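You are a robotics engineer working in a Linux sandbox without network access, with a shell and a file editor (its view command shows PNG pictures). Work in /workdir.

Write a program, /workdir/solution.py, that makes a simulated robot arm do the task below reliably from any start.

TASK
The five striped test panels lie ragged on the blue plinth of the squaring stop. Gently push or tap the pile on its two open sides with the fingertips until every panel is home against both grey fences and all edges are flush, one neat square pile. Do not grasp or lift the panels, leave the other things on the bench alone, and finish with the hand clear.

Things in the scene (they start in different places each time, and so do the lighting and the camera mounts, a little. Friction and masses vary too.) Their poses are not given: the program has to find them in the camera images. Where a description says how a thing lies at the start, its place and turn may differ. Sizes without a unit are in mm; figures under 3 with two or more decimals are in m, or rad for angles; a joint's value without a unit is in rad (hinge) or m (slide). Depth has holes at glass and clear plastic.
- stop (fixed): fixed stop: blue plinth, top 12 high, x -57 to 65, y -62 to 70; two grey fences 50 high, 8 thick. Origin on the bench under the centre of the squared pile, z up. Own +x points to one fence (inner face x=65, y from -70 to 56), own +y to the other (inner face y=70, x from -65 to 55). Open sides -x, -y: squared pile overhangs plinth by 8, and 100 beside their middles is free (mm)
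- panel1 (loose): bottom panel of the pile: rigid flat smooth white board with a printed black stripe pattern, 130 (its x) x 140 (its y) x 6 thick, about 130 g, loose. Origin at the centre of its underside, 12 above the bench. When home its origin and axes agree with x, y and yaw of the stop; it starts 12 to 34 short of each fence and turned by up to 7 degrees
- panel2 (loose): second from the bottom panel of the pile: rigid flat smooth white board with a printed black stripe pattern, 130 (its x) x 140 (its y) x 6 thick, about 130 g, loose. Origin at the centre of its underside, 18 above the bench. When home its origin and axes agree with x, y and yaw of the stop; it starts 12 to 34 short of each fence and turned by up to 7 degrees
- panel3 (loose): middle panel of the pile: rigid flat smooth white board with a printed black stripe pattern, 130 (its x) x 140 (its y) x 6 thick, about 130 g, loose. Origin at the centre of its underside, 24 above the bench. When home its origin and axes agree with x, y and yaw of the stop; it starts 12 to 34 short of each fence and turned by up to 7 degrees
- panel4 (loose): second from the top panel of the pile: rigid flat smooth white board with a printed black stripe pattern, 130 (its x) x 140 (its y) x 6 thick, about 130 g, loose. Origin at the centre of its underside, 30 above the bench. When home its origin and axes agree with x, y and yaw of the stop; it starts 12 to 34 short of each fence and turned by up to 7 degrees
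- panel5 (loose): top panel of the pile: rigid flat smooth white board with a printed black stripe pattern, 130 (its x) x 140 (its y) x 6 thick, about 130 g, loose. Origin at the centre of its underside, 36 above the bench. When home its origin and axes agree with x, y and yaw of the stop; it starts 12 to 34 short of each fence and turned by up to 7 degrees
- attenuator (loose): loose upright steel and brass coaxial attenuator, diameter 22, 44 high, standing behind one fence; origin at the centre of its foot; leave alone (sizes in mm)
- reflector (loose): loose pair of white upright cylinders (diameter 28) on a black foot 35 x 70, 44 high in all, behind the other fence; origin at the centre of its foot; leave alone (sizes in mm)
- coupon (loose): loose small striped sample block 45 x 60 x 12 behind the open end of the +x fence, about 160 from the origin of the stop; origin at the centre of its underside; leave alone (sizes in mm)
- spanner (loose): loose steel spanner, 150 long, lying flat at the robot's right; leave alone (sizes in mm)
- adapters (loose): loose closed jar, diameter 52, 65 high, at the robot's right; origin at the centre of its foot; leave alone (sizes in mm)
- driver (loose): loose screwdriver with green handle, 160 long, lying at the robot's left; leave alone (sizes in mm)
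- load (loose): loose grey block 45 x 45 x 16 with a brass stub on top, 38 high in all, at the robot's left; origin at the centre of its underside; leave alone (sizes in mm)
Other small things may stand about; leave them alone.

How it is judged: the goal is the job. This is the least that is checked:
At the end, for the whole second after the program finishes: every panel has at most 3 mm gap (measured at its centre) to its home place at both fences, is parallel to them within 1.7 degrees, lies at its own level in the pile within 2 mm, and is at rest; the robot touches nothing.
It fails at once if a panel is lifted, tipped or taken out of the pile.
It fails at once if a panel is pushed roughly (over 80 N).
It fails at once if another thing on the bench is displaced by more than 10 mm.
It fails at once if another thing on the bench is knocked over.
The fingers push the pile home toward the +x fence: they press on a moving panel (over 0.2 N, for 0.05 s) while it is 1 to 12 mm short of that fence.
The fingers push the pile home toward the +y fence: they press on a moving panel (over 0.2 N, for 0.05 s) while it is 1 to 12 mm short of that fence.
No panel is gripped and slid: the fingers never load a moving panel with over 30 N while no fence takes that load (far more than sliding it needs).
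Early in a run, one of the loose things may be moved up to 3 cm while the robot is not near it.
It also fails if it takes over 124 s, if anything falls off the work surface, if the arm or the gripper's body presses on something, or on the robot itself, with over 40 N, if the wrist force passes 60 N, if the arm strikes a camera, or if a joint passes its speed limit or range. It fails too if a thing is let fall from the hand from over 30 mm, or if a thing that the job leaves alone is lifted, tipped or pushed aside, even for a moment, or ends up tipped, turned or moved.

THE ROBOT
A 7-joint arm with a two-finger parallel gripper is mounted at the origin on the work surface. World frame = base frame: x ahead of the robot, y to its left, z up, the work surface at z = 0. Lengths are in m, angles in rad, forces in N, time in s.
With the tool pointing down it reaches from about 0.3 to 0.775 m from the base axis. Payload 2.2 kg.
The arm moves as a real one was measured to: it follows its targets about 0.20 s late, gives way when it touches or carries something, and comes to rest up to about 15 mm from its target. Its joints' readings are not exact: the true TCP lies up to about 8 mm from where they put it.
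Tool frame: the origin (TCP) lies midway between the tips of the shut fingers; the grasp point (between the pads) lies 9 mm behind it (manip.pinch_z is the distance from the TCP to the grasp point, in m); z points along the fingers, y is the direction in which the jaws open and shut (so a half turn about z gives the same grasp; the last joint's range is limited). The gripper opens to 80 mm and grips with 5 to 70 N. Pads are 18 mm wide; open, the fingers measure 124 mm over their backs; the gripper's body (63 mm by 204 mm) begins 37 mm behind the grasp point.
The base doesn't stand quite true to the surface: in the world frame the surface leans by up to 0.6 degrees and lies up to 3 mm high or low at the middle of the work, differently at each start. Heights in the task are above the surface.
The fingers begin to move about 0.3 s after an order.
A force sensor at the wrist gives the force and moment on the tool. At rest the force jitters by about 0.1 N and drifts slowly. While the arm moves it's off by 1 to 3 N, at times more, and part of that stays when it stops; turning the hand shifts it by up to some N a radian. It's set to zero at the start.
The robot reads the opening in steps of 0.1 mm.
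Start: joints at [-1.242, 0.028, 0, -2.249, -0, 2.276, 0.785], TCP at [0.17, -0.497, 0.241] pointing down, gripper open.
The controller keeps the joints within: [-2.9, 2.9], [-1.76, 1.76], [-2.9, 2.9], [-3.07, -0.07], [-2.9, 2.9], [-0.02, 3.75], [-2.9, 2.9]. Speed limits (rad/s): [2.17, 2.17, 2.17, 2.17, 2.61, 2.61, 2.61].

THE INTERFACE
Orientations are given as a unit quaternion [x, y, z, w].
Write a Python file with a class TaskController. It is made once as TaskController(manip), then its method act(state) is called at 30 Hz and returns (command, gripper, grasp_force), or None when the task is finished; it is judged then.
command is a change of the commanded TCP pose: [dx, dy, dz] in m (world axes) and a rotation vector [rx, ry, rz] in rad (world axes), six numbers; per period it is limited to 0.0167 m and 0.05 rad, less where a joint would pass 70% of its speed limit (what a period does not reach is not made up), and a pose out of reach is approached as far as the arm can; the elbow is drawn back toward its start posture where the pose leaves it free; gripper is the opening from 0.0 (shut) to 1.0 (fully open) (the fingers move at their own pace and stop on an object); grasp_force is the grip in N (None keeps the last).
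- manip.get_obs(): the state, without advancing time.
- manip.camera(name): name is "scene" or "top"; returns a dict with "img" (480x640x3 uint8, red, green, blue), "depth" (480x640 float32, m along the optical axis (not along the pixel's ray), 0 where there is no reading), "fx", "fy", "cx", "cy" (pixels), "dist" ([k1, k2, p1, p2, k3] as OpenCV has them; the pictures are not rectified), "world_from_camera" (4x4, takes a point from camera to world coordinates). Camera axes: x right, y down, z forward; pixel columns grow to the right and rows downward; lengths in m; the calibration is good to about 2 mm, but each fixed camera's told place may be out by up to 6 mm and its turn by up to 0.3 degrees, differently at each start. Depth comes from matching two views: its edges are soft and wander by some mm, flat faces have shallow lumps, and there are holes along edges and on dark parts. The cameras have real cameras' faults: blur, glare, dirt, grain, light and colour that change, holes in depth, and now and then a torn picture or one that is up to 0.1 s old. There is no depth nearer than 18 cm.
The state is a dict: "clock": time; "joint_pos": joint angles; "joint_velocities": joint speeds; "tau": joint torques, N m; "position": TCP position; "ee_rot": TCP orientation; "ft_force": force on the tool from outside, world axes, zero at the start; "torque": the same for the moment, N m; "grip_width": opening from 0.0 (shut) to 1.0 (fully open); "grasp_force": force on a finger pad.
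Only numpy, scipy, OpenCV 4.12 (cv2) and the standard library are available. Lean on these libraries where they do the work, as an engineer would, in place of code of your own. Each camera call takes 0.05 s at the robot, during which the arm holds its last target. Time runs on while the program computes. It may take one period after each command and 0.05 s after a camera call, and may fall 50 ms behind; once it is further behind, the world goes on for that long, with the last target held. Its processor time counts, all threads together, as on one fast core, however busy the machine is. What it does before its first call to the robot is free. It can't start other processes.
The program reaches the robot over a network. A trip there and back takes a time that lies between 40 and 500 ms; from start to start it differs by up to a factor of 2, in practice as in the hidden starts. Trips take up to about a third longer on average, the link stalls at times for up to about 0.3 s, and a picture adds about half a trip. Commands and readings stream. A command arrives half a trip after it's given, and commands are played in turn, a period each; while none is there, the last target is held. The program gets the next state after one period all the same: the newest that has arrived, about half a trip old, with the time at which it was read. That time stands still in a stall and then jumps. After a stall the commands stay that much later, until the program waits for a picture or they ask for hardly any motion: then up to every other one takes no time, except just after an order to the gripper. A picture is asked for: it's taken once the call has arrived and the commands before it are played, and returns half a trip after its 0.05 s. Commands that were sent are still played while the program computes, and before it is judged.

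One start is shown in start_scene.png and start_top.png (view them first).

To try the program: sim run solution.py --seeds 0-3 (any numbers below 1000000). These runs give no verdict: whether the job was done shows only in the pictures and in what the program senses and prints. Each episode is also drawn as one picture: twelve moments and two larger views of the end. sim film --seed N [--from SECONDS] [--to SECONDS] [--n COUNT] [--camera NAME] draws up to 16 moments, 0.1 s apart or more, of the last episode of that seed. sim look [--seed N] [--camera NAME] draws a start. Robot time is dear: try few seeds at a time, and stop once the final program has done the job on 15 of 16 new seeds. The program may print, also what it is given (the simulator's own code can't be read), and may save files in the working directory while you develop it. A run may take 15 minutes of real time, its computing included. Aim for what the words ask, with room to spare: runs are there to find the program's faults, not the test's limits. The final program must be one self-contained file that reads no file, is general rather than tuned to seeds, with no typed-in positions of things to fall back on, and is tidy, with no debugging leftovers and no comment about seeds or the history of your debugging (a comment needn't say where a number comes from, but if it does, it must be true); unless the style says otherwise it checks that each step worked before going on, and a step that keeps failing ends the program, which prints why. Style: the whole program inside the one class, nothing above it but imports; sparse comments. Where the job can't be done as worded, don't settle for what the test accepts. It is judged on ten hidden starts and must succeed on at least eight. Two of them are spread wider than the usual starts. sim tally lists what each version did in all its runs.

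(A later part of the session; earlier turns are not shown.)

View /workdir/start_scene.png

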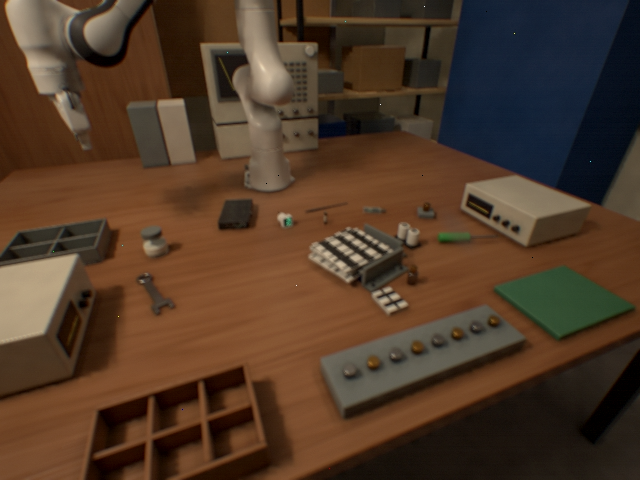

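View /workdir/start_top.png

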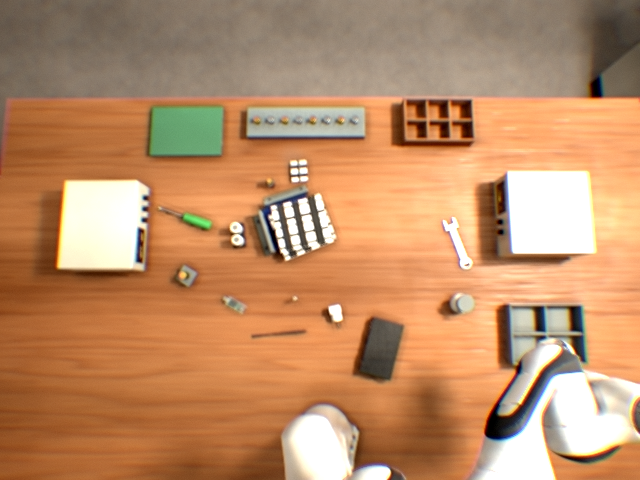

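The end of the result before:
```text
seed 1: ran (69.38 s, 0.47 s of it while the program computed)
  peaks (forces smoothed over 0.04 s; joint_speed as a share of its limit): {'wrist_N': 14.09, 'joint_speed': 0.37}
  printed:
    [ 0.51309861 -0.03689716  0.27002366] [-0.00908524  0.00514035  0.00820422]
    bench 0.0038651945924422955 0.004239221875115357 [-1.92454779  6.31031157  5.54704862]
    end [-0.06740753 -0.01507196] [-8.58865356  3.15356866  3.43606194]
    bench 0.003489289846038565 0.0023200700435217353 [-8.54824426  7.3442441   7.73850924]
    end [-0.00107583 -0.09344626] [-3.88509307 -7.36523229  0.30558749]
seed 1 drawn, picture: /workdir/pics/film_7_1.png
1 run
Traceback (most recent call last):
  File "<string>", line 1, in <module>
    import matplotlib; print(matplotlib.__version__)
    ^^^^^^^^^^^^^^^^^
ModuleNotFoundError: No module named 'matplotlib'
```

```bash
cd /workdir; cat > pl.py <<'E'
import pickle,numpy as np,sys
L=pickle.load(open('data/log.pkl','rb')); yaw=float(sys.argv[1]); c,s=np.cos(yaw),np.sin(yaw); M=np.array([[c,-s,0],[s,c,0],[0,0,1]])
o=np.array([float(sys.argv[2]),float(sys.argv[3]),0])
f=lambda v,k=1:' '.join('%6.1f'%x for x in np.array(v)@M*k)
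for i,l in enumerate(L):
    if i%12==0: print('%-6s%5.1f p'%l[:2],f(l[2]-o,1e3),'|ref-p',f(l[3]-l[2],1e3),'|cmd-p',f(l[4]-l[2],1e3),'|r',f(l[5],57.3),'|F',f(l[7]))
E
python3 pl.py .27 .5131 -.0369
```

View /workdir/pics/film_7_1.png

```text
        0.0 p -453.8 -351.5  240.4 |ref-p    0.0    0.0    0.0 |cmd-p    0.0    0.0    0.0 |r    0.0    0.0    0.0 |F    0.0    0.0    0.0
go      2.1 p -453.8 -351.5  240.4 |ref-p   16.9   17.8   -6.7 |cmd-p   16.9   17.8   -6.7 |r    0.0    0.0   -4.6 |F    0.1    0.1    0.0
go      2.5 p -445.2 -345.1  234.3 |ref-p   52.0   57.6  -17.9 |cmd-p   52.0   57.6  -17.9 |r    0.8    0.2  -14.8 |F    0.5   -0.2   -0.5
go      2.9 p -410.2 -314.8  218.4 |ref-p   77.2   90.8  -25.8 |cmd-p   77.2   90.8  -25.8 |r    1.3    0.5  -22.5 |F    1.1    0.9   -0.3
go      3.3 p -349.5 -252.2  195.3 |ref-p   82.8   98.1  -29.0 |cmd-p   82.8   98.1  -29.0 |r    1.1    1.2  -24.2 |F    1.9    1.9   -1.1
go      3.7 p -283.2 -180.1  170.3 |ref-p   78.4   91.4  -28.4 |cmd-p   78.4   91.4  -28.4 |r    0.8    1.3  -23.3 |F    1.7    1.5   -1.8
go      4.1 p -220.0 -107.0  148.7 |ref-p   62.4   68.2  -25.5 |cmd-p   62.4   68.2  -25.5 |r    0.2    1.1  -18.3 |F    3.5    2.7    0.8
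go      4.5 p -174.7  -54.1  132.8 |ref-p   39.2   38.6  -18.4 |cmd-p   39.2   38.6  -18.4 |r   -0.1    0.6  -11.3 |F    3.1    5.5    1.0
go      4.9 p -145.8  -16.4  118.2 |ref-p   10.8    1.4   -4.0 |cmd-p   10.8    1.4   -4.0 |r    0.3    0.4   -2.8 |F    2.5    5.0   -0.0
go      5.3 p -139.2  -10.7  115.3 |ref-p    4.2   -4.3   -1.0 |cmd-p    4.2   -4.3   -1.0 |r    0.4    0.4   -1.2 |F    2.3    4.9    0.2
trim    5.7 p -139.3  -11.3  115.4 |ref-p    4.3   -3.7   -1.1 |cmd-p    4.8   -4.2   -1.3 |r    0.4    0.4   -1.1 |F    2.3    5.0    0.2
trim    6.1 p -139.3  -11.3  115.4 |ref-p    4.3   -3.7   -1.2 |cmd-p    6.3   -5.5   -1.7 |r    0.5    0.3   -1.1 |F    2.3    4.8    0.5
trim    6.5 p -137.9  -12.4  115.2 |ref-p    2.9   -2.6   -1.0 |cmd-p    6.3   -5.6   -1.9 |r    0.3    0.2   -0.8 |F    2.3    4.8    0.1
trim    6.9 p -136.5  -13.6  114.7 |ref-p    1.5   -1.4   -0.5 |cmd-p    5.6   -5.1   -1.7 |r    0.2    0.1   -0.4 |F    2.4    5.1   -0.1
down    7.3 p -135.4  -14.4  114.3 |ref-p    0.4   -0.6   -7.7 |cmd-p    4.7   -4.4   -8.9 |r    0.1    0.0   -0.2 |F    2.2    4.8    0.2
down    7.7 p -134.8  -14.9  113.3 |ref-p   -0.2   -0.1  -41.6 |cmd-p    4.1   -3.9  -42.8 |r    0.0   -0.1   -0.0 |F    2.1    4.6    0.4
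down    8.1 p -135.2  -15.8   92.4 |ref-p    0.2    0.8  -55.5 |cmd-p    4.5   -3.0  -56.8 |r   -0.1   -0.3    0.7 |F    1.5    6.1    0.9
down    8.5 p -137.4  -15.9   51.7 |ref-p    2.4    0.9  -22.5 |cmd-p    6.7   -2.9  -23.7 |r    0.1   -0.2    1.4 |F    2.4    5.0   -0.3
down    8.9 p -136.0  -16.2   29.9 |ref-p    1.0    1.2   -0.6 |cmd-p    5.2   -2.6   -1.9 |r    0.3    0.1    1.4 |F    1.7    5.0   -0.4
trim    9.3 p -134.8  -16.9   29.6 |ref-p   -0.2    1.9   -0.3 |cmd-p    4.1   -1.5   -1.7 |r    0.2    0.0    1.5 |F    2.3    5.0    0.1
trim    9.7 p -134.9  -17.0   29.5 |ref-p   -0.1    2.0   -0.3 |cmd-p    4.1   -0.7   -1.7 |r    0.1    0.1    1.5 |F    2.4    5.0    0.3
trim   10.1 p -134.5  -16.7   29.6 |ref-p   -0.5    1.7   -0.3 |cmd-p    3.7   -0.4   -1.9 |r   -0.0    0.1    1.2 |F    2.2    5.0    0.4
trim   10.5 p -134.2  -16.4   29.6 |ref-p   -0.8    1.4   -0.4 |cmd-p    3.1   -0.1   -2.1 |r   -0.1    0.1    0.8 |F    2.6    4.7    0.2
touch  10.9 p -134.0  -16.2   29.6 |ref-p   -1.0    1.2   -3.3 |cmd-p    2.5    0.2   -5.0 |r   -0.2    0.1    0.6 |F    2.6    4.9    0.1
touch  11.3 p -134.1  -15.9   28.4 |ref-p   -0.9    0.9   -5.3 |cmd-p    2.3    0.3   -7.0 |r   -0.2    0.1    0.3 |F    2.6    4.7    0.1
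touch  11.7 p -134.8  -15.1   24.8 |ref-p   -0.2    0.1   -4.9 |cmd-p    2.9   -0.4   -6.6 |r   -0.1    0.0    0.1 |F    2.4    4.5   -0.1
touch  12.1 p -135.5  -14.5   21.8 |ref-p    0.5   -0.5   -5.1 |cmd-p    3.6   -1.0   -6.8 |r   -0.0   -0.0   -0.1 |F    2.9    4.8   -0.3
touch  12.5 p -136.2  -13.9   18.9 |ref-p    1.2   -1.1   -5.4 |cmd-p    4.6   -2.0   -7.1 |r    0.0   -0.0   -0.2 |F    2.1    5.0    0.5
touch  12.9 p -136.2  -13.8   15.8 |ref-p    1.2   -1.2   -5.5 |cmd-p    5.1   -2.5   -7.2 |r    0.0   -0.0   -0.3 |F    2.9    5.0    0.3
touch  13.3 p -135.7  -14.1   12.8 |ref-p    0.7   -0.9   -5.7 |cmd-p    4.9   -2.6   -7.4 |r    0.0   -0.0   -0.3 |F    2.7    5.2    0.3
touch  13.7 p -135.1  -14.4    9.5 |ref-p    0.1   -0.6   -5.6 |cmd-p    4.5   -2.6   -7.3 |r    0.0   -0.0   -0.3 |F    2.4    4.9   -0.2
touch  14.1 p -134.8  -14.6    6.2 |ref-p   -0.2   -0.4   -5.5 |cmd-p    4.1   -2.6   -7.1 |r    0.0   -0.0   -0.3 |F    2.6    4.9   -0.0
hold   14.5 p -134.6  -14.6    3.9 |ref-p   -0.4   -0.4   -5.6 |cmd-p    3.9   -2.6   -7.3 |r    0.0   -0.0   -0.3 |F   -0.2    6.8    5.8
hold   14.9 p -134.6  -14.6    3.9 |ref-p   -0.4   -0.4   -5.6 |cmd-p    3.9   -2.6   -7.3 |r    0.0   -0.0   -0.3 |F   -0.2    6.8    5.6
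hold   15.3 p -134.6  -14.6    3.9 |ref-p   -0.4   -0.4   -5.6 |cmd-p    3.8   -2.6   -7.3 |r    0.0   -0.0   -0.4 |F   -0.2    6.7    5.4
up     15.7 p -134.5  -14.6    3.9 |ref-p   -0.5   -0.4    5.5 |cmd-p    3.8   -2.6    3.8 |r    0.0   -0.0   -0.4 |F   -0.2    6.5    5.3
up     16.1 p -134.5  -14.7    3.9 |ref-p   -0.5   -0.3    9.9 |cmd-p    3.8   -2.6    8.2 |r    0.0   -0.0   -0.5 |F    0.2    6.2    2.6
up     16.5 p -131.8  -16.1    6.9 |ref-p   -3.2    1.1    7.0 |cmd-p    1.1   -1.1    5.3 |r   -0.2   -0.5   -0.5 |F    2.2    4.8   -0.0
trim   16.9 p -131.7  -16.2    7.1 |ref-p   -3.3    1.2    6.8 |cmd-p   -0.1   -0.7    7.1 |r   -0.2   -0.5   -0.5 |F    2.2    4.9   -0.0
trim   17.3 p -131.2  -16.4    7.7 |ref-p   -3.8    1.4    6.1 |cmd-p   -1.8   -0.1    8.9 |r   -0.3   -0.6   -0.5 |F    2.2    4.8    0.0
trim   17.7 p -130.3  -16.9    9.7 |ref-p   -4.7    1.9    4.2 |cmd-p   -4.2    1.1    8.8 |r   -0.3   -0.6   -0.5 |F    2.6    5.3   -0.3
trim   18.1 p -130.5  -17.0   11.4 |ref-p   -4.5    2.0    2.5 |cmd-p   -5.8    1.8    8.2 |r   -0.3   -0.4   -0.5 |F    2.6    5.3    0.2
trim   18.5 p -131.3  -16.6   12.7 |ref-p   -3.7    1.6    1.1 |cmd-p   -6.5    2.1    7.4 |r   -0.1   -0.2   -0.4 |F    2.1    4.9    0.2
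push   18.9 p -132.6  -15.9   13.4 |ref-p    1.0    0.9    0.4 |cmd-p   -2.0    1.9    7.0 |r   -0.1   -0.1   -0.2 |F    2.4    4.7    0.2
push   19.3 p -133.0  -15.2   14.1 |ref-p    5.3    0.2   -0.3 |cmd-p    2.3    1.3    6.3 |r   -0.1    0.0   -0.1 |F    2.6    4.3   -0.1
push   19.7 p -132.0  -13.6   14.7 |ref-p    8.3   -1.4   -0.8 |cmd-p    5.4   -0.5    5.6 |r   -0.1    0.0    0.2 |F    2.1    4.5    0.2
push   20.1 p -129.4  -13.3   15.5 |ref-p    9.7   -1.7   -1.7 |cmd-p    6.8   -1.4    4.3 |r   -0.1   -0.0    0.4 |F    2.0    4.9   -0.3
push   20.5 p -125.8  -14.0   16.8 |ref-p   10.1   -1.0   -3.0 |cmd-p    7.1   -1.2    2.1 |r   -0.1   -0.1    0.4 |F    2.6    4.9   -0.1
push   20.9 p -122.4  -14.6   18.1 |ref-p   10.7   -0.4   -4.2 |cmd-p    7.8   -0.8   -0.4 |r   -0.1   -0.1    0.4 |F    1.8    4.2   -0.2
push   21.3 p -118.8  -15.0   19.3 |ref-p   11.1    0.0   -5.5 |cmd-p    8.1   -0.5   -3.4 |r   -0.1   -0.2    0.5 |F    2.1    4.8   -0.1
push   21.7 p -115.5  -15.2   18.8 |ref-p   11.8    0.2   -5.0 |cmd-p    8.9   -0.3   -4.9 |r   -0.1   -0.2    0.5 |F    2.6    4.8    0.5
push   22.1 p -111.5  -15.4   16.7 |ref-p   11.8    0.4   -2.8 |cmd-p    8.8    0.1   -4.1 |r   -0.0   -0.1    0.6 |F    2.6    5.2   -0.1
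push   22.5 p -107.7  -15.6   15.0 |ref-p   12.0    0.6   -1.2 |cmd-p    9.1    0.4   -3.1 |r    0.0   -0.1    0.6 |F    2.1    4.7    0.5
push   22.9 p -103.6  -15.3   14.0 |ref-p   11.9    0.3   -0.2 |cmd-p    9.0    0.3   -2.3 |r    0.0   -0.0    0.5 |F    2.9    5.1    0.2
push   23.3 p  -99.3  -15.0   13.6 |ref-p   11.7   -0.0    0.2 |cmd-p    8.7    0.0   -1.9 |r    0.1   -0.0    0.3 |F    2.4    4.9    0.4
push   23.7 p  -95.4  -14.7   13.6 |ref-p   11.7   -0.3    0.3 |cmd-p    8.8   -0.3   -1.7 |r    0.1   -0.0    0.1 |F    2.0    5.0   -0.0
push   24.1 p  -92.8  -14.9   13.6 |ref-p   13.1   -0.1    0.3 |cmd-p   10.2   -0.1   -1.6 |r    0.1    0.1   -0.1 |F    1.3    4.6    0.1
push   24.5 p  -90.4  -14.6   13.6 |ref-p   14.7   -0.4    0.3 |cmd-p   11.7   -0.5   -1.5 |r    0.1    0.2   -0.1 |F    0.7    5.0    0.4
push   24.9 p  -87.5  -14.3   13.6 |ref-p   15.8   -0.7    0.3 |cmd-p   12.8   -1.0   -1.4 |r    0.1    0.3   -0.1 |F    0.2    5.0    0.7
push   25.3 p  -84.1  -14.6   13.6 |ref-p   16.4   -0.4    0.3 |cmd-p   13.5   -1.0   -1.3 |r    0.1    0.2   -0.1 |F    0.4    5.1    1.0
push   25.7 p  -80.6  -14.7   13.6 |ref-p   16.9   -0.3    0.3 |cmd-p   14.0   -0.9   -1.2 |r    0.1    0.2   -0.1 |F    0.3    4.8    0.5
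push   26.1 p  -76.6  -14.9   13.5 |ref-p   16.9   -0.1    0.3 |cmd-p   13.9   -0.8   -1.1 |r    0.1    0.1   -0.1 |F   -0.2    4.7    0.5
push   26.5 p  -72.8  -15.0   13.5 |ref-p   17.2    0.0    0.4 |cmd-p   14.2   -0.7   -0.9 |r    0.1    0.1   -0.1 |F   -0.3    5.0    0.2
push   26.8 p  -70.2  -15.0   13.5 |ref-p   18.5    0.0    0.4 |cmd-p   15.6   -0.7   -0.8 |r    0.0    0.1   -0.1 |F   -0.8    4.7    0.9
push   27.3 p  -68.9  -15.1   13.5 |ref-p   21.3    0.1    0.3 |cmd-p   18.3   -0.6   -0.7 |r    0.1    0.3   -0.1 |F   -2.9    5.1    1.6
push   27.7 p  -68.8  -15.0   13.6 |ref-p   25.2    0.1    0.3 |cmd-p   22.2   -0.6   -0.6 |r    0.2    0.6   -0.1 |F   -5.0    5.1    2.5
hold   28.1 p  -67.6  -15.0   13.6 |ref-p   26.3    0.0    0.3 |cmd-p   23.3   -0.6   -0.6 |r    0.2    0.7   -0.2 |F   -5.2    5.1    2.6
hold   28.5 p  -67.4  -15.1   13.6 |ref-p   26.1    0.1    0.2 |cmd-p   23.1   -0.6   -0.6 |r    0.2    0.8   -0.2 |F   -7.5    5.3    3.4
hold   28.9 p  -67.4  -15.1   13.6 |ref-p   26.1    0.1    0.2 |cmd-p   23.1   -0.6   -0.6 |r    0.2    0.8   -0.2 |F   -7.6    5.3    3.3
hold   29.3 p  -67.4  -15.1   13.6 |ref-p   26.1    0.1    0.2 |cmd-p   23.1   -0.6   -0.6 |r    0.2    0.8   -0.2 |F   -7.5    5.3    3.4
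back   29.7 p  -67.4  -15.1   13.6 |ref-p   22.3    0.1    0.2 |cmd-p   19.3   -0.6   -0.6 |r    0.2    0.8   -0.2 |F   -7.4    5.4    3.4
back   30.1 p  -67.4  -15.1   13.6 |ref-p    7.9    0.1    0.2 |cmd-p    4.9   -0.6   -0.6 |r    0.2    0.8   -0.2 |F   -7.4    5.8    3.8
back   30.5 p  -67.7  -15.1   13.5 |ref-p   -5.7    0.1    0.3 |cmd-p   -8.6   -0.6   -0.5 |r    0.2    0.8   -0.2 |F   -1.6    5.3    2.1
back   30.9 p  -70.4  -14.4   12.1 |ref-p   -5.9   -0.6    1.7 |cmd-p   -8.9   -1.2    0.9 |r    0.1    0.6   -0.3 |F    2.6    4.6    0.5
back   31.3 p  -76.5  -14.0    9.5 |ref-p    0.2   -1.0    4.3 |cmd-p   -2.8   -1.6    3.5 |r    0.1    0.6   -0.5 |F    2.4    4.9    0.2
up     31.7 p  -76.5  -14.1    9.5 |ref-p    0.2   -0.9   21.9 |cmd-p   -2.8   -1.6   21.0 |r    0.1    0.6   -0.6 |F    2.2    4.7    0.2
up     32.1 p  -75.6  -14.5   11.1 |ref-p   -0.7   -0.5   76.9 |cmd-p   -3.7   -1.2   76.0 |r    0.0    0.4   -0.6 |F    2.1    5.0   -1.1
go     32.5 p  -69.4  -17.7   54.4 |ref-p   -6.7    2.5   59.4 |cmd-p   -9.7    1.8   58.6 |r   -0.4   -0.3   -0.7 |F    2.3    4.9   -0.2
go     32.9 p  -70.7  -17.6  105.9 |ref-p    0.8   -8.0    7.8 |cmd-p   -2.1   -8.7    7.0 |r   -0.6   -0.5   -8.3 |F    2.8    5.4    2.0
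go     33.3 p  -73.4  -19.3  109.6 |ref-p   16.9  -28.1    3.9 |cmd-p   13.9  -28.7    3.0 |r   -0.5   -0.6  -20.2 |F    2.1    4.7    0.6
go     33.7 p  -68.9  -35.9  114.3 |ref-p   29.3  -39.2   -1.2 |cmd-p   26.3  -39.9   -2.1 |r   -0.6   -1.0  -28.2 |F    2.8    7.6    1.7
go     34.1 p  -54.9  -59.7  114.7 |ref-p   32.4  -43.6   -1.9 |cmd-p   29.5  -44.2   -2.8 |r   -0.4   -1.1  -31.4 |F    1.0    5.6   -0.1
go     34.5 p  -36.0  -88.9  114.2 |ref-p   27.7  -37.4   -1.7 |cmd-p   24.7  -38.1   -2.6 |r   -0.1   -1.1  -26.7 |F    0.1    8.2    0.5
go     34.9 p  -21.0 -113.1  113.5 |ref-p   20.5  -25.9   -1.1 |cmd-p   17.5  -26.6   -2.0 |r   -0.1   -1.0  -18.4 |F   -1.4    6.3   -1.0
go     35.3 p   -8.5 -132.7  112.2 |ref-p    8.5   -7.3    0.1 |cmd-p    5.6   -8.0   -0.7 |r   -0.2   -0.9   -5.2 |F   -1.5    6.8    0.0
go     35.7 p   -4.7 -136.8  111.1 |ref-p    4.7   -3.2    1.2 |cmd-p    1.8   -3.8    0.3 |r   -0.1   -0.9   -2.0 |F   -2.4    7.2    0.6
trim   36.1 p   -4.6 -136.9  111.1 |ref-p    4.6   -3.1    1.2 |cmd-p    1.9   -3.9    0.4 |r   -0.1   -0.9   -1.7 |F   -2.7    7.4    0.3
trim   36.5 p   -5.4 -138.0  111.0 |ref-p    5.4   -2.0    1.3 |cmd-p    4.5   -3.7    0.9 |r   -0.2   -0.8   -1.6 |F   -2.7    7.3    0.3
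trim   36.9 p   -4.3 -138.7  111.8 |ref-p    4.3   -1.3    0.5 |cmd-p    5.2   -3.7    0.5 |r   -0.3   -0.5   -1.1 |F   -2.9    7.1    0.2
trim   37.3 p   -2.6 -139.6  112.1 |ref-p    2.6   -0.4    0.2 |cmd-p    4.7   -3.1    0.3 |r   -0.3   -0.2   -0.5 |F   -2.4    7.3    0.0
down   37.7 p   -1.2 -140.4  112.2 |ref-p    1.2    0.4   -3.9 |cmd-p    3.8   -2.3   -3.8 |r   -0.3    0.1   -0.0 |F   -2.5    7.5   -0.0
down   38.1 p   -0.6 -140.9  111.9 |ref-p    0.6    0.9  -35.4 |cmd-p    3.2   -1.8  -35.3 |r   -0.4    0.2    0.2 |F   -2.7    7.6    0.0
down   38.5 p   -3.9 -138.7   92.8 |ref-p    3.9   -1.3  -53.4 |cmd-p    6.5   -4.0  -53.3 |r    0.2    1.2    0.2 |F   -1.9    7.2    0.4
down   38.9 p   -4.6 -137.9   53.3 |ref-p    4.6   -2.1  -26.0 |cmd-p    7.1   -4.7  -25.9 |r    0.5    1.3    0.2 |F   -2.9    7.5   -0.3
down   39.3 p   -3.8 -138.5   29.2 |ref-p    3.8   -1.5   -1.9 |cmd-p    6.3   -4.2   -1.8 |r    0.6    1.4    0.2 |F   -2.9    7.7    0.1
trim   39.7 p   -2.2 -139.6   28.8 |ref-p    2.2   -0.4   -1.5 |cmd-p    5.2   -3.2   -1.6 |r    0.5    1.3    0.3 |F   -2.5    7.3    0.5
trim   40.1 p   -2.2 -139.5   28.8 |ref-p    2.2   -0.5   -1.4 |cmd-p    6.0   -3.4   -2.1 |r    0.5    1.3    0.3 |F   -2.5    7.4    0.4
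trim   40.5 p   -1.1 -139.9   29.1 |ref-p    1.1   -0.1   -1.8 |cmd-p    5.5   -3.1   -3.0 |r    0.4    1.0    0.2 |F   -2.5    7.6    0.1
trim   40.9 p    0.4 -140.5   28.5 |ref-p   -0.4    0.5   -1.2 |cmd-p    4.1   -2.4   -2.9 |r    0.2    0.5    0.1 |F   -2.4    7.6    0.7
touch  41.3 p    1.6 -141.0   27.8 |ref-p   -1.6    1.0   -2.9 |cmd-p    2.5   -1.7   -4.8 |r    0.1    0.1    0.0 |F   -2.1    7.3    0.5
touch  41.7 p    2.3 -141.3   27.2 |ref-p   -2.3    1.3   -5.5 |cmd-p    1.1   -0.9   -7.3 |r    0.0   -0.1   -0.0 |F   -2.7    7.7    0.7
touch  42.1 p    2.2 -141.2   24.6 |ref-p   -2.2    1.2   -6.1 |cmd-p    0.4   -0.6   -7.9 |r   -0.0   -0.2   -0.0 |F   -2.6    7.4    0.7
touch  42.5 p    1.6 -140.8   20.9 |ref-p   -1.6    0.8   -5.6 |cmd-p    0.3   -0.6   -7.4 |r   -0.0   -0.2   -0.0 |F   -2.2    7.3    0.6
touch  42.9 p    0.9 -140.4   17.7 |ref-p   -0.9    0.4   -5.6 |cmd-p    0.6   -0.8   -7.4 |r   -0.0   -0.1   -0.0 |F   -2.7    7.1    0.0
touch  43.2 p    0.3 -140.1   15.1 |ref-p   -0.3    0.1   -6.1 |cmd-p    1.0   -1.1   -8.0 |r    0.0   -0.1   -0.0 |F   -2.8    7.4    0.2
touch  43.7 p   -0.5 -139.6   11.4 |ref-p    0.5   -0.4   -5.7 |cmd-p    1.9   -1.7   -7.5 |r    0.0   -0.0   -0.0 |F   -2.5    7.1    0.4
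touch  44.1 p   -1.2 -139.2    8.3 |ref-p    1.2   -0.8   -5.8 |cmd-p    2.8   -2.3   -7.6 |r    0.0    0.0    0.0 |F   -2.5    7.1    0.6
touch  44.5 p   -1.7 -138.8    5.4 |ref-p    1.7   -1.2   -6.1 |cmd-p    3.9   -3.0   -7.9 |r    0.0    0.0    0.0 |F   -2.5    7.2    0.3
touch  44.9 p   -2.0 -138.7    3.6 |ref-p    2.0   -1.3   -7.5 |cmd-p    4.9   -3.6   -9.4 |r    0.0   -0.0    0.0 |F   -3.5    7.7    2.0
touch  45.3 p   -2.0 -138.7    3.6 |ref-p    2.0   -1.3  -10.7 |cmd-p    5.7   -4.1  -12.5 |r    0.0   -0.0    0.1 |F   -4.3    8.3    4.0
hold   45.7 p   -2.0 -138.7    3.5 |ref-p    2.0   -1.3  -11.1 |cmd-p    5.8   -4.1  -13.0 |r    0.0   -0.0    0.1 |F   -5.3    8.8    6.3
hold   46.1 p   -2.0 -138.7    3.5 |ref-p    2.0   -1.3  -11.1 |cmd-p    5.8   -4.1  -13.0 |r    0.0   -0.0    0.1 |F   -6.3    9.3    7.7
up     46.5 p   -2.0 -138.7    3.5 |ref-p    2.0   -1.3   -8.4 |cmd-p    5.8   -4.1  -10.3 |r    0.0   -0.0    0.1 |F   -6.4    9.3    7.7
up     46.9 p   -2.0 -138.7    3.5 |ref-p    2.0   -1.3    9.3 |cmd-p    5.8   -4.1    7.4 |r    0.0   -0.0    0.1 |F   -6.3    9.2    7.8
up     47.3 p   -1.4 -139.1    4.0 |ref-p    1.4   -0.8    9.5 |cmd-p    5.2   -3.7    7.6 |r   -0.0   -0.1    0.1 |F   -2.8    7.6    0.3
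trim   47.7 p    2.1 -141.5    6.6 |ref-p   -2.1    1.5    6.9 |cmd-p    1.6   -1.3    5.2 |r   -0.3   -0.5    0.1 |F   -2.7    7.0    0.3
trim   48.1 p    2.1 -141.5    6.6 |ref-p   -2.1    1.5    6.9 |cmd-p    0.8   -0.7    7.7 |r   -0.3   -0.5    0.1 |F   -2.7    7.1    0.3
trim   48.5 p    2.3 -141.6    7.0 |ref-p   -2.3    1.6    6.5 |cmd-p   -0.2   -0.0    9.8 |r   -0.3   -0.5    0.1 |F   -2.5    7.2    0.4
trim   48.9 p    3.3 -142.3    9.1 |ref-p   -3.3    2.3    4.4 |cmd-p   -2.2    1.3    9.6 |r   -0.4   -0.7    0.1 |F   -2.3    7.2    0.4
trim   49.3 p    3.7 -142.5   10.9 |ref-p   -3.7    2.5    2.6 |cmd-p   -3.8    2.4    9.0 |r   -0.4   -0.7    0.1 |F   -2.4    6.9    0.5
push   49.7 p    3.1 -142.1   12.3 |ref-p   -3.1    2.5    1.2 |cmd-p   -4.5    3.2    8.3 |r   -0.3   -0.4    0.1 |F   -2.5    6.8    0.2
push   50.1 p    2.5 -141.7   13.1 |ref-p   -2.5    6.1    0.4 |cmd-p   -4.9    6.8    7.8 |r   -0.2   -0.2    0.1 |F   -2.5    7.1    0.5
push   50.5 p    2.9 -139.9   13.3 |ref-p   -2.9    8.2    0.2 |cmd-p   -6.3    8.9    7.6 |r   -0.1   -0.1    0.2 |F   -2.5    6.9    0.8
push   50.9 p    2.2 -135.9   13.3 |ref-p   -2.1    8.2    0.2 |cmd-p   -6.4    9.0    7.7 |r    0.1    0.1    0.4 |F   -2.1    7.2    1.0
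push   51.3 p    0.7 -131.6   13.5 |ref-p   -0.7    7.9   -0.1 |cmd-p   -5.5    8.6    7.5 |r    0.2    0.2    0.6 |F   -2.3    7.6    0.4
push   51.7 p   -0.5 -127.5   13.9 |ref-p    0.5    7.9   -0.4 |cmd-p   -4.3    8.6    7.1 |r    0.4    0.4    0.8 |F   -2.5    7.3    0.3
push   52.1 p   -1.8 -125.9   13.8 |ref-p    1.8   10.3   -0.3 |cmd-p   -2.6   11.0    7.1 |r    0.4    0.6    0.9 |F   -3.0    5.6   -0.4
push   52.5 p   -2.8 -122.2   13.6 |ref-p    2.8   10.6   -0.1 |cmd-p   -0.6   11.3    7.2 |r    0.4    0.8    0.6 |F   -3.1    5.8   -0.6
push   52.9 p   -2.8 -118.4   13.7 |ref-p    2.8   10.8   -0.2 |cmd-p    0.4   11.5    7.1 |r    0.3    0.7    0.3 |F   -3.2    5.5   -0.0
push   53.3 p   -2.3 -115.8   13.9 |ref-p    2.3   12.1   -0.4 |cmd-p    0.7   12.8    6.8 |r    0.1    0.4    0.1 |F   -3.4    5.1    0.1
push   53.7 p   -1.6 -111.9   14.0 |ref-p    1.6   12.3   -0.6 |cmd-p    0.8   13.0    6.4 |r   -0.0    0.2    0.1 |F   -3.5    5.1    0.3
push   54.1 p   -1.2 -110.1   14.2 |ref-p    1.2   14.5   -0.7 |cmd-p    0.9   15.2    6.0 |r   -0.1    0.0    0.1 |F   -4.2    3.3   -0.1
push   54.5 p   -1.0 -107.0   14.2 |ref-p    1.0   15.4   -0.8 |cmd-p    1.0   16.1    5.7 |r   -0.2   -0.0    0.0 |F   -4.1    3.5    0.4
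push   54.9 p   -1.0 -104.2   14.2 |ref-p    1.0   16.6   -0.7 |cmd-p    1.4   17.3    5.5 |r   -0.2   -0.0    0.1 |F   -4.2    2.7    0.1
push   55.3 p   -1.3 -100.9   14.2 |ref-p    1.3   17.3   -0.7 |cmd-p    2.1   18.0    5.3 |r   -0.1    0.0    0.1 |F   -4.1    2.9    0.7
push   55.7 p   -1.4  -97.9   14.1 |ref-p    1.4   18.2   -0.6 |cmd-p    2.7   18.9    5.1 |r   -0.1    0.1    0.1 |F   -4.5    2.3    0.6
push   56.1 p   -1.4  -94.3   14.1 |ref-p    1.4   18.6   -0.6 |cmd-p    3.2   19.3    4.9 |r   -0.1    0.1    0.0 |F   -4.8    2.1    1.0
push   56.5 p   -1.3  -93.9   14.2 |ref-p    1.3   22.2   -0.7 |cmd-p    3.6   22.9    4.6 |r   -0.2   -0.0    0.1 |F   -5.2    0.1    0.7
push   56.9 p   -1.2  -93.8   14.3 |ref-p    1.2   26.1   -0.8 |cmd-p    4.0   26.8    4.2 |r   -0.3   -0.1    0.1 |F   -5.3   -1.7    0.8
push   57.3 p   -1.2  -93.6   14.3 |ref-p    1.2   30.0   -0.9 |cmd-p    4.4   30.7    3.8 |r   -0.5   -0.2    0.2 |F   -5.3   -3.4    0.3
hold   57.7 p   -1.1  -93.5   14.4 |ref-p    1.1   31.5   -0.9 |cmd-p    4.5   32.2    3.7 |r   -0.5   -0.2    0.2 |F   -5.8   -5.1    0.5
hold   58.0 p   -1.1  -93.4   14.4 |ref-p    1.1   31.4   -0.9 |cmd-p    4.4   32.2    3.7 |r   -0.6   -0.2    0.3 |F   -5.8   -6.0    0.5
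hold   58.5 p   -1.1  -93.4   14.4 |ref-p    1.1   31.4   -0.9 |cmd-p    4.4   32.2    3.7 |r   -0.6   -0.2    0.3 |F   -5.8   -6.1    0.4
hold   58.9 p   -1.1  -93.4   14.4 |ref-p    1.1   31.4   -0.9 |cmd-p    4.4   32.1    3.7 |r   -0.6   -0.2    0.3 |F   -5.7   -6.0    0.5
back   59.3 p   -1.1  -93.4   14.4 |ref-p    1.1   25.7   -0.9 |cmd-p    4.4   26.4    3.7 |r   -0.6   -0.2    0.3 |F   -5.8   -6.1    0.5
back   59.7 p   -1.1  -93.5   14.4 |ref-p    1.1   10.7   -0.9 |cmd-p    4.5   11.4    3.7 |r   -0.6   -0.2    0.3 |F   -5.1   -4.8    0.4
back   60.1 p   -1.2  -93.9   14.4 |ref-p    1.2   -1.6   -1.0 |cmd-p    4.6   -0.9    3.6 |r   -0.6   -0.3    0.1 |F   -3.7   -0.4   -0.4
back   60.5 p   -0.9  -94.8   14.9 |ref-p    0.9   -2.2   -1.4 |cmd-p    4.3   -1.5    3.2 |r   -0.4   -0.4   -0.4 |F   -3.3    5.9   -0.4
back   60.9 p    0.6  -96.1   16.0 |ref-p   -0.6   -0.9   -2.5 |cmd-p    2.8   -0.2    2.0 |r   -0.4   -0.6   -0.7 |F   -2.6    7.3   -0.0
up     61.3 p    0.6  -96.2   16.0 |ref-p   -0.6   -0.8   23.4 |cmd-p    2.8   -0.1   28.0 |r   -0.4   -0.6   -0.7 |F   -2.6    7.3    0.1
up     61.7 p    2.8  -97.4   22.1 |ref-p   -2.8    0.4   73.8 |cmd-p    0.6    1.1   78.4 |r   -0.5   -0.7   -0.7 |F   -2.0    6.8   -1.1
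away   62.1 p    9.8 -101.5   77.4 |ref-p  -11.4    3.6   36.8 |cmd-p   -8.0    4.3   41.4 |r   -0.5   -0.8   -0.1 |F   -2.3    6.0    0.5
away   62.5 p    9.7 -101.5  114.3 |ref-p  -32.9   -7.4    9.3 |cmd-p  -29.5   -6.7   13.9 |r   -0.6   -0.8    7.7 |F   -2.5    7.3    0.2
away   62.8 p   -0.6 -105.3  114.9 |ref-p  -63.4  -24.4   26.6 |cmd-p  -60.0  -23.7   31.2 |r   -0.3   -0.6   19.0 |F   -1.6    7.9   -0.8
away   63.3 p  -39.0 -129.0  131.9 |ref-p  -77.3  -27.6   32.6 |cmd-p  -73.9  -26.9   37.1 |r   -0.4   -0.5   24.0 |F   -0.1    7.6   -0.5
away   63.7 p  -87.3 -154.6  153.1 |ref-p  -85.3  -30.8   35.9 |cmd-p  -81.9  -30.1   40.5 |r   -0.4   -0.3   27.3 |F    0.7    8.8    1.3
away   64.1 p -143.7 -183.2  178.6 |ref-p  -81.2  -29.0   33.4 |cmd-p  -77.8  -28.3   38.0 |r   -0.0   -0.7   25.8 |F    1.3    8.9    1.3
away   64.5 p -195.1 -208.2  201.9 |ref-p  -70.6  -24.9   27.9 |cmd-p  -67.2  -24.2   32.5 |r    0.3   -1.2   21.8 |F    1.2    6.6    0.2
away   64.9 p -243.9 -231.6  223.7 |ref-p  -43.4  -12.5   15.6 |cmd-p  -40.1  -11.8   20.1 |r    0.3   -1.3   12.2 |F    2.4    3.9    1.4
away   65.3 p -273.4 -243.9  235.4 |ref-p  -15.5   -1.0    4.6 |cmd-p  -12.2   -0.3    9.1 |r    0.3   -1.5    2.4 |F    2.7    3.6    0.6
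away   65.7 p -282.4 -247.2  238.9 |ref-p   -6.5    2.3    1.1 |cmd-p   -3.2    3.0    5.6 |r    0.3   -1.5   -0.8 |F    2.8    4.2    0.6
```

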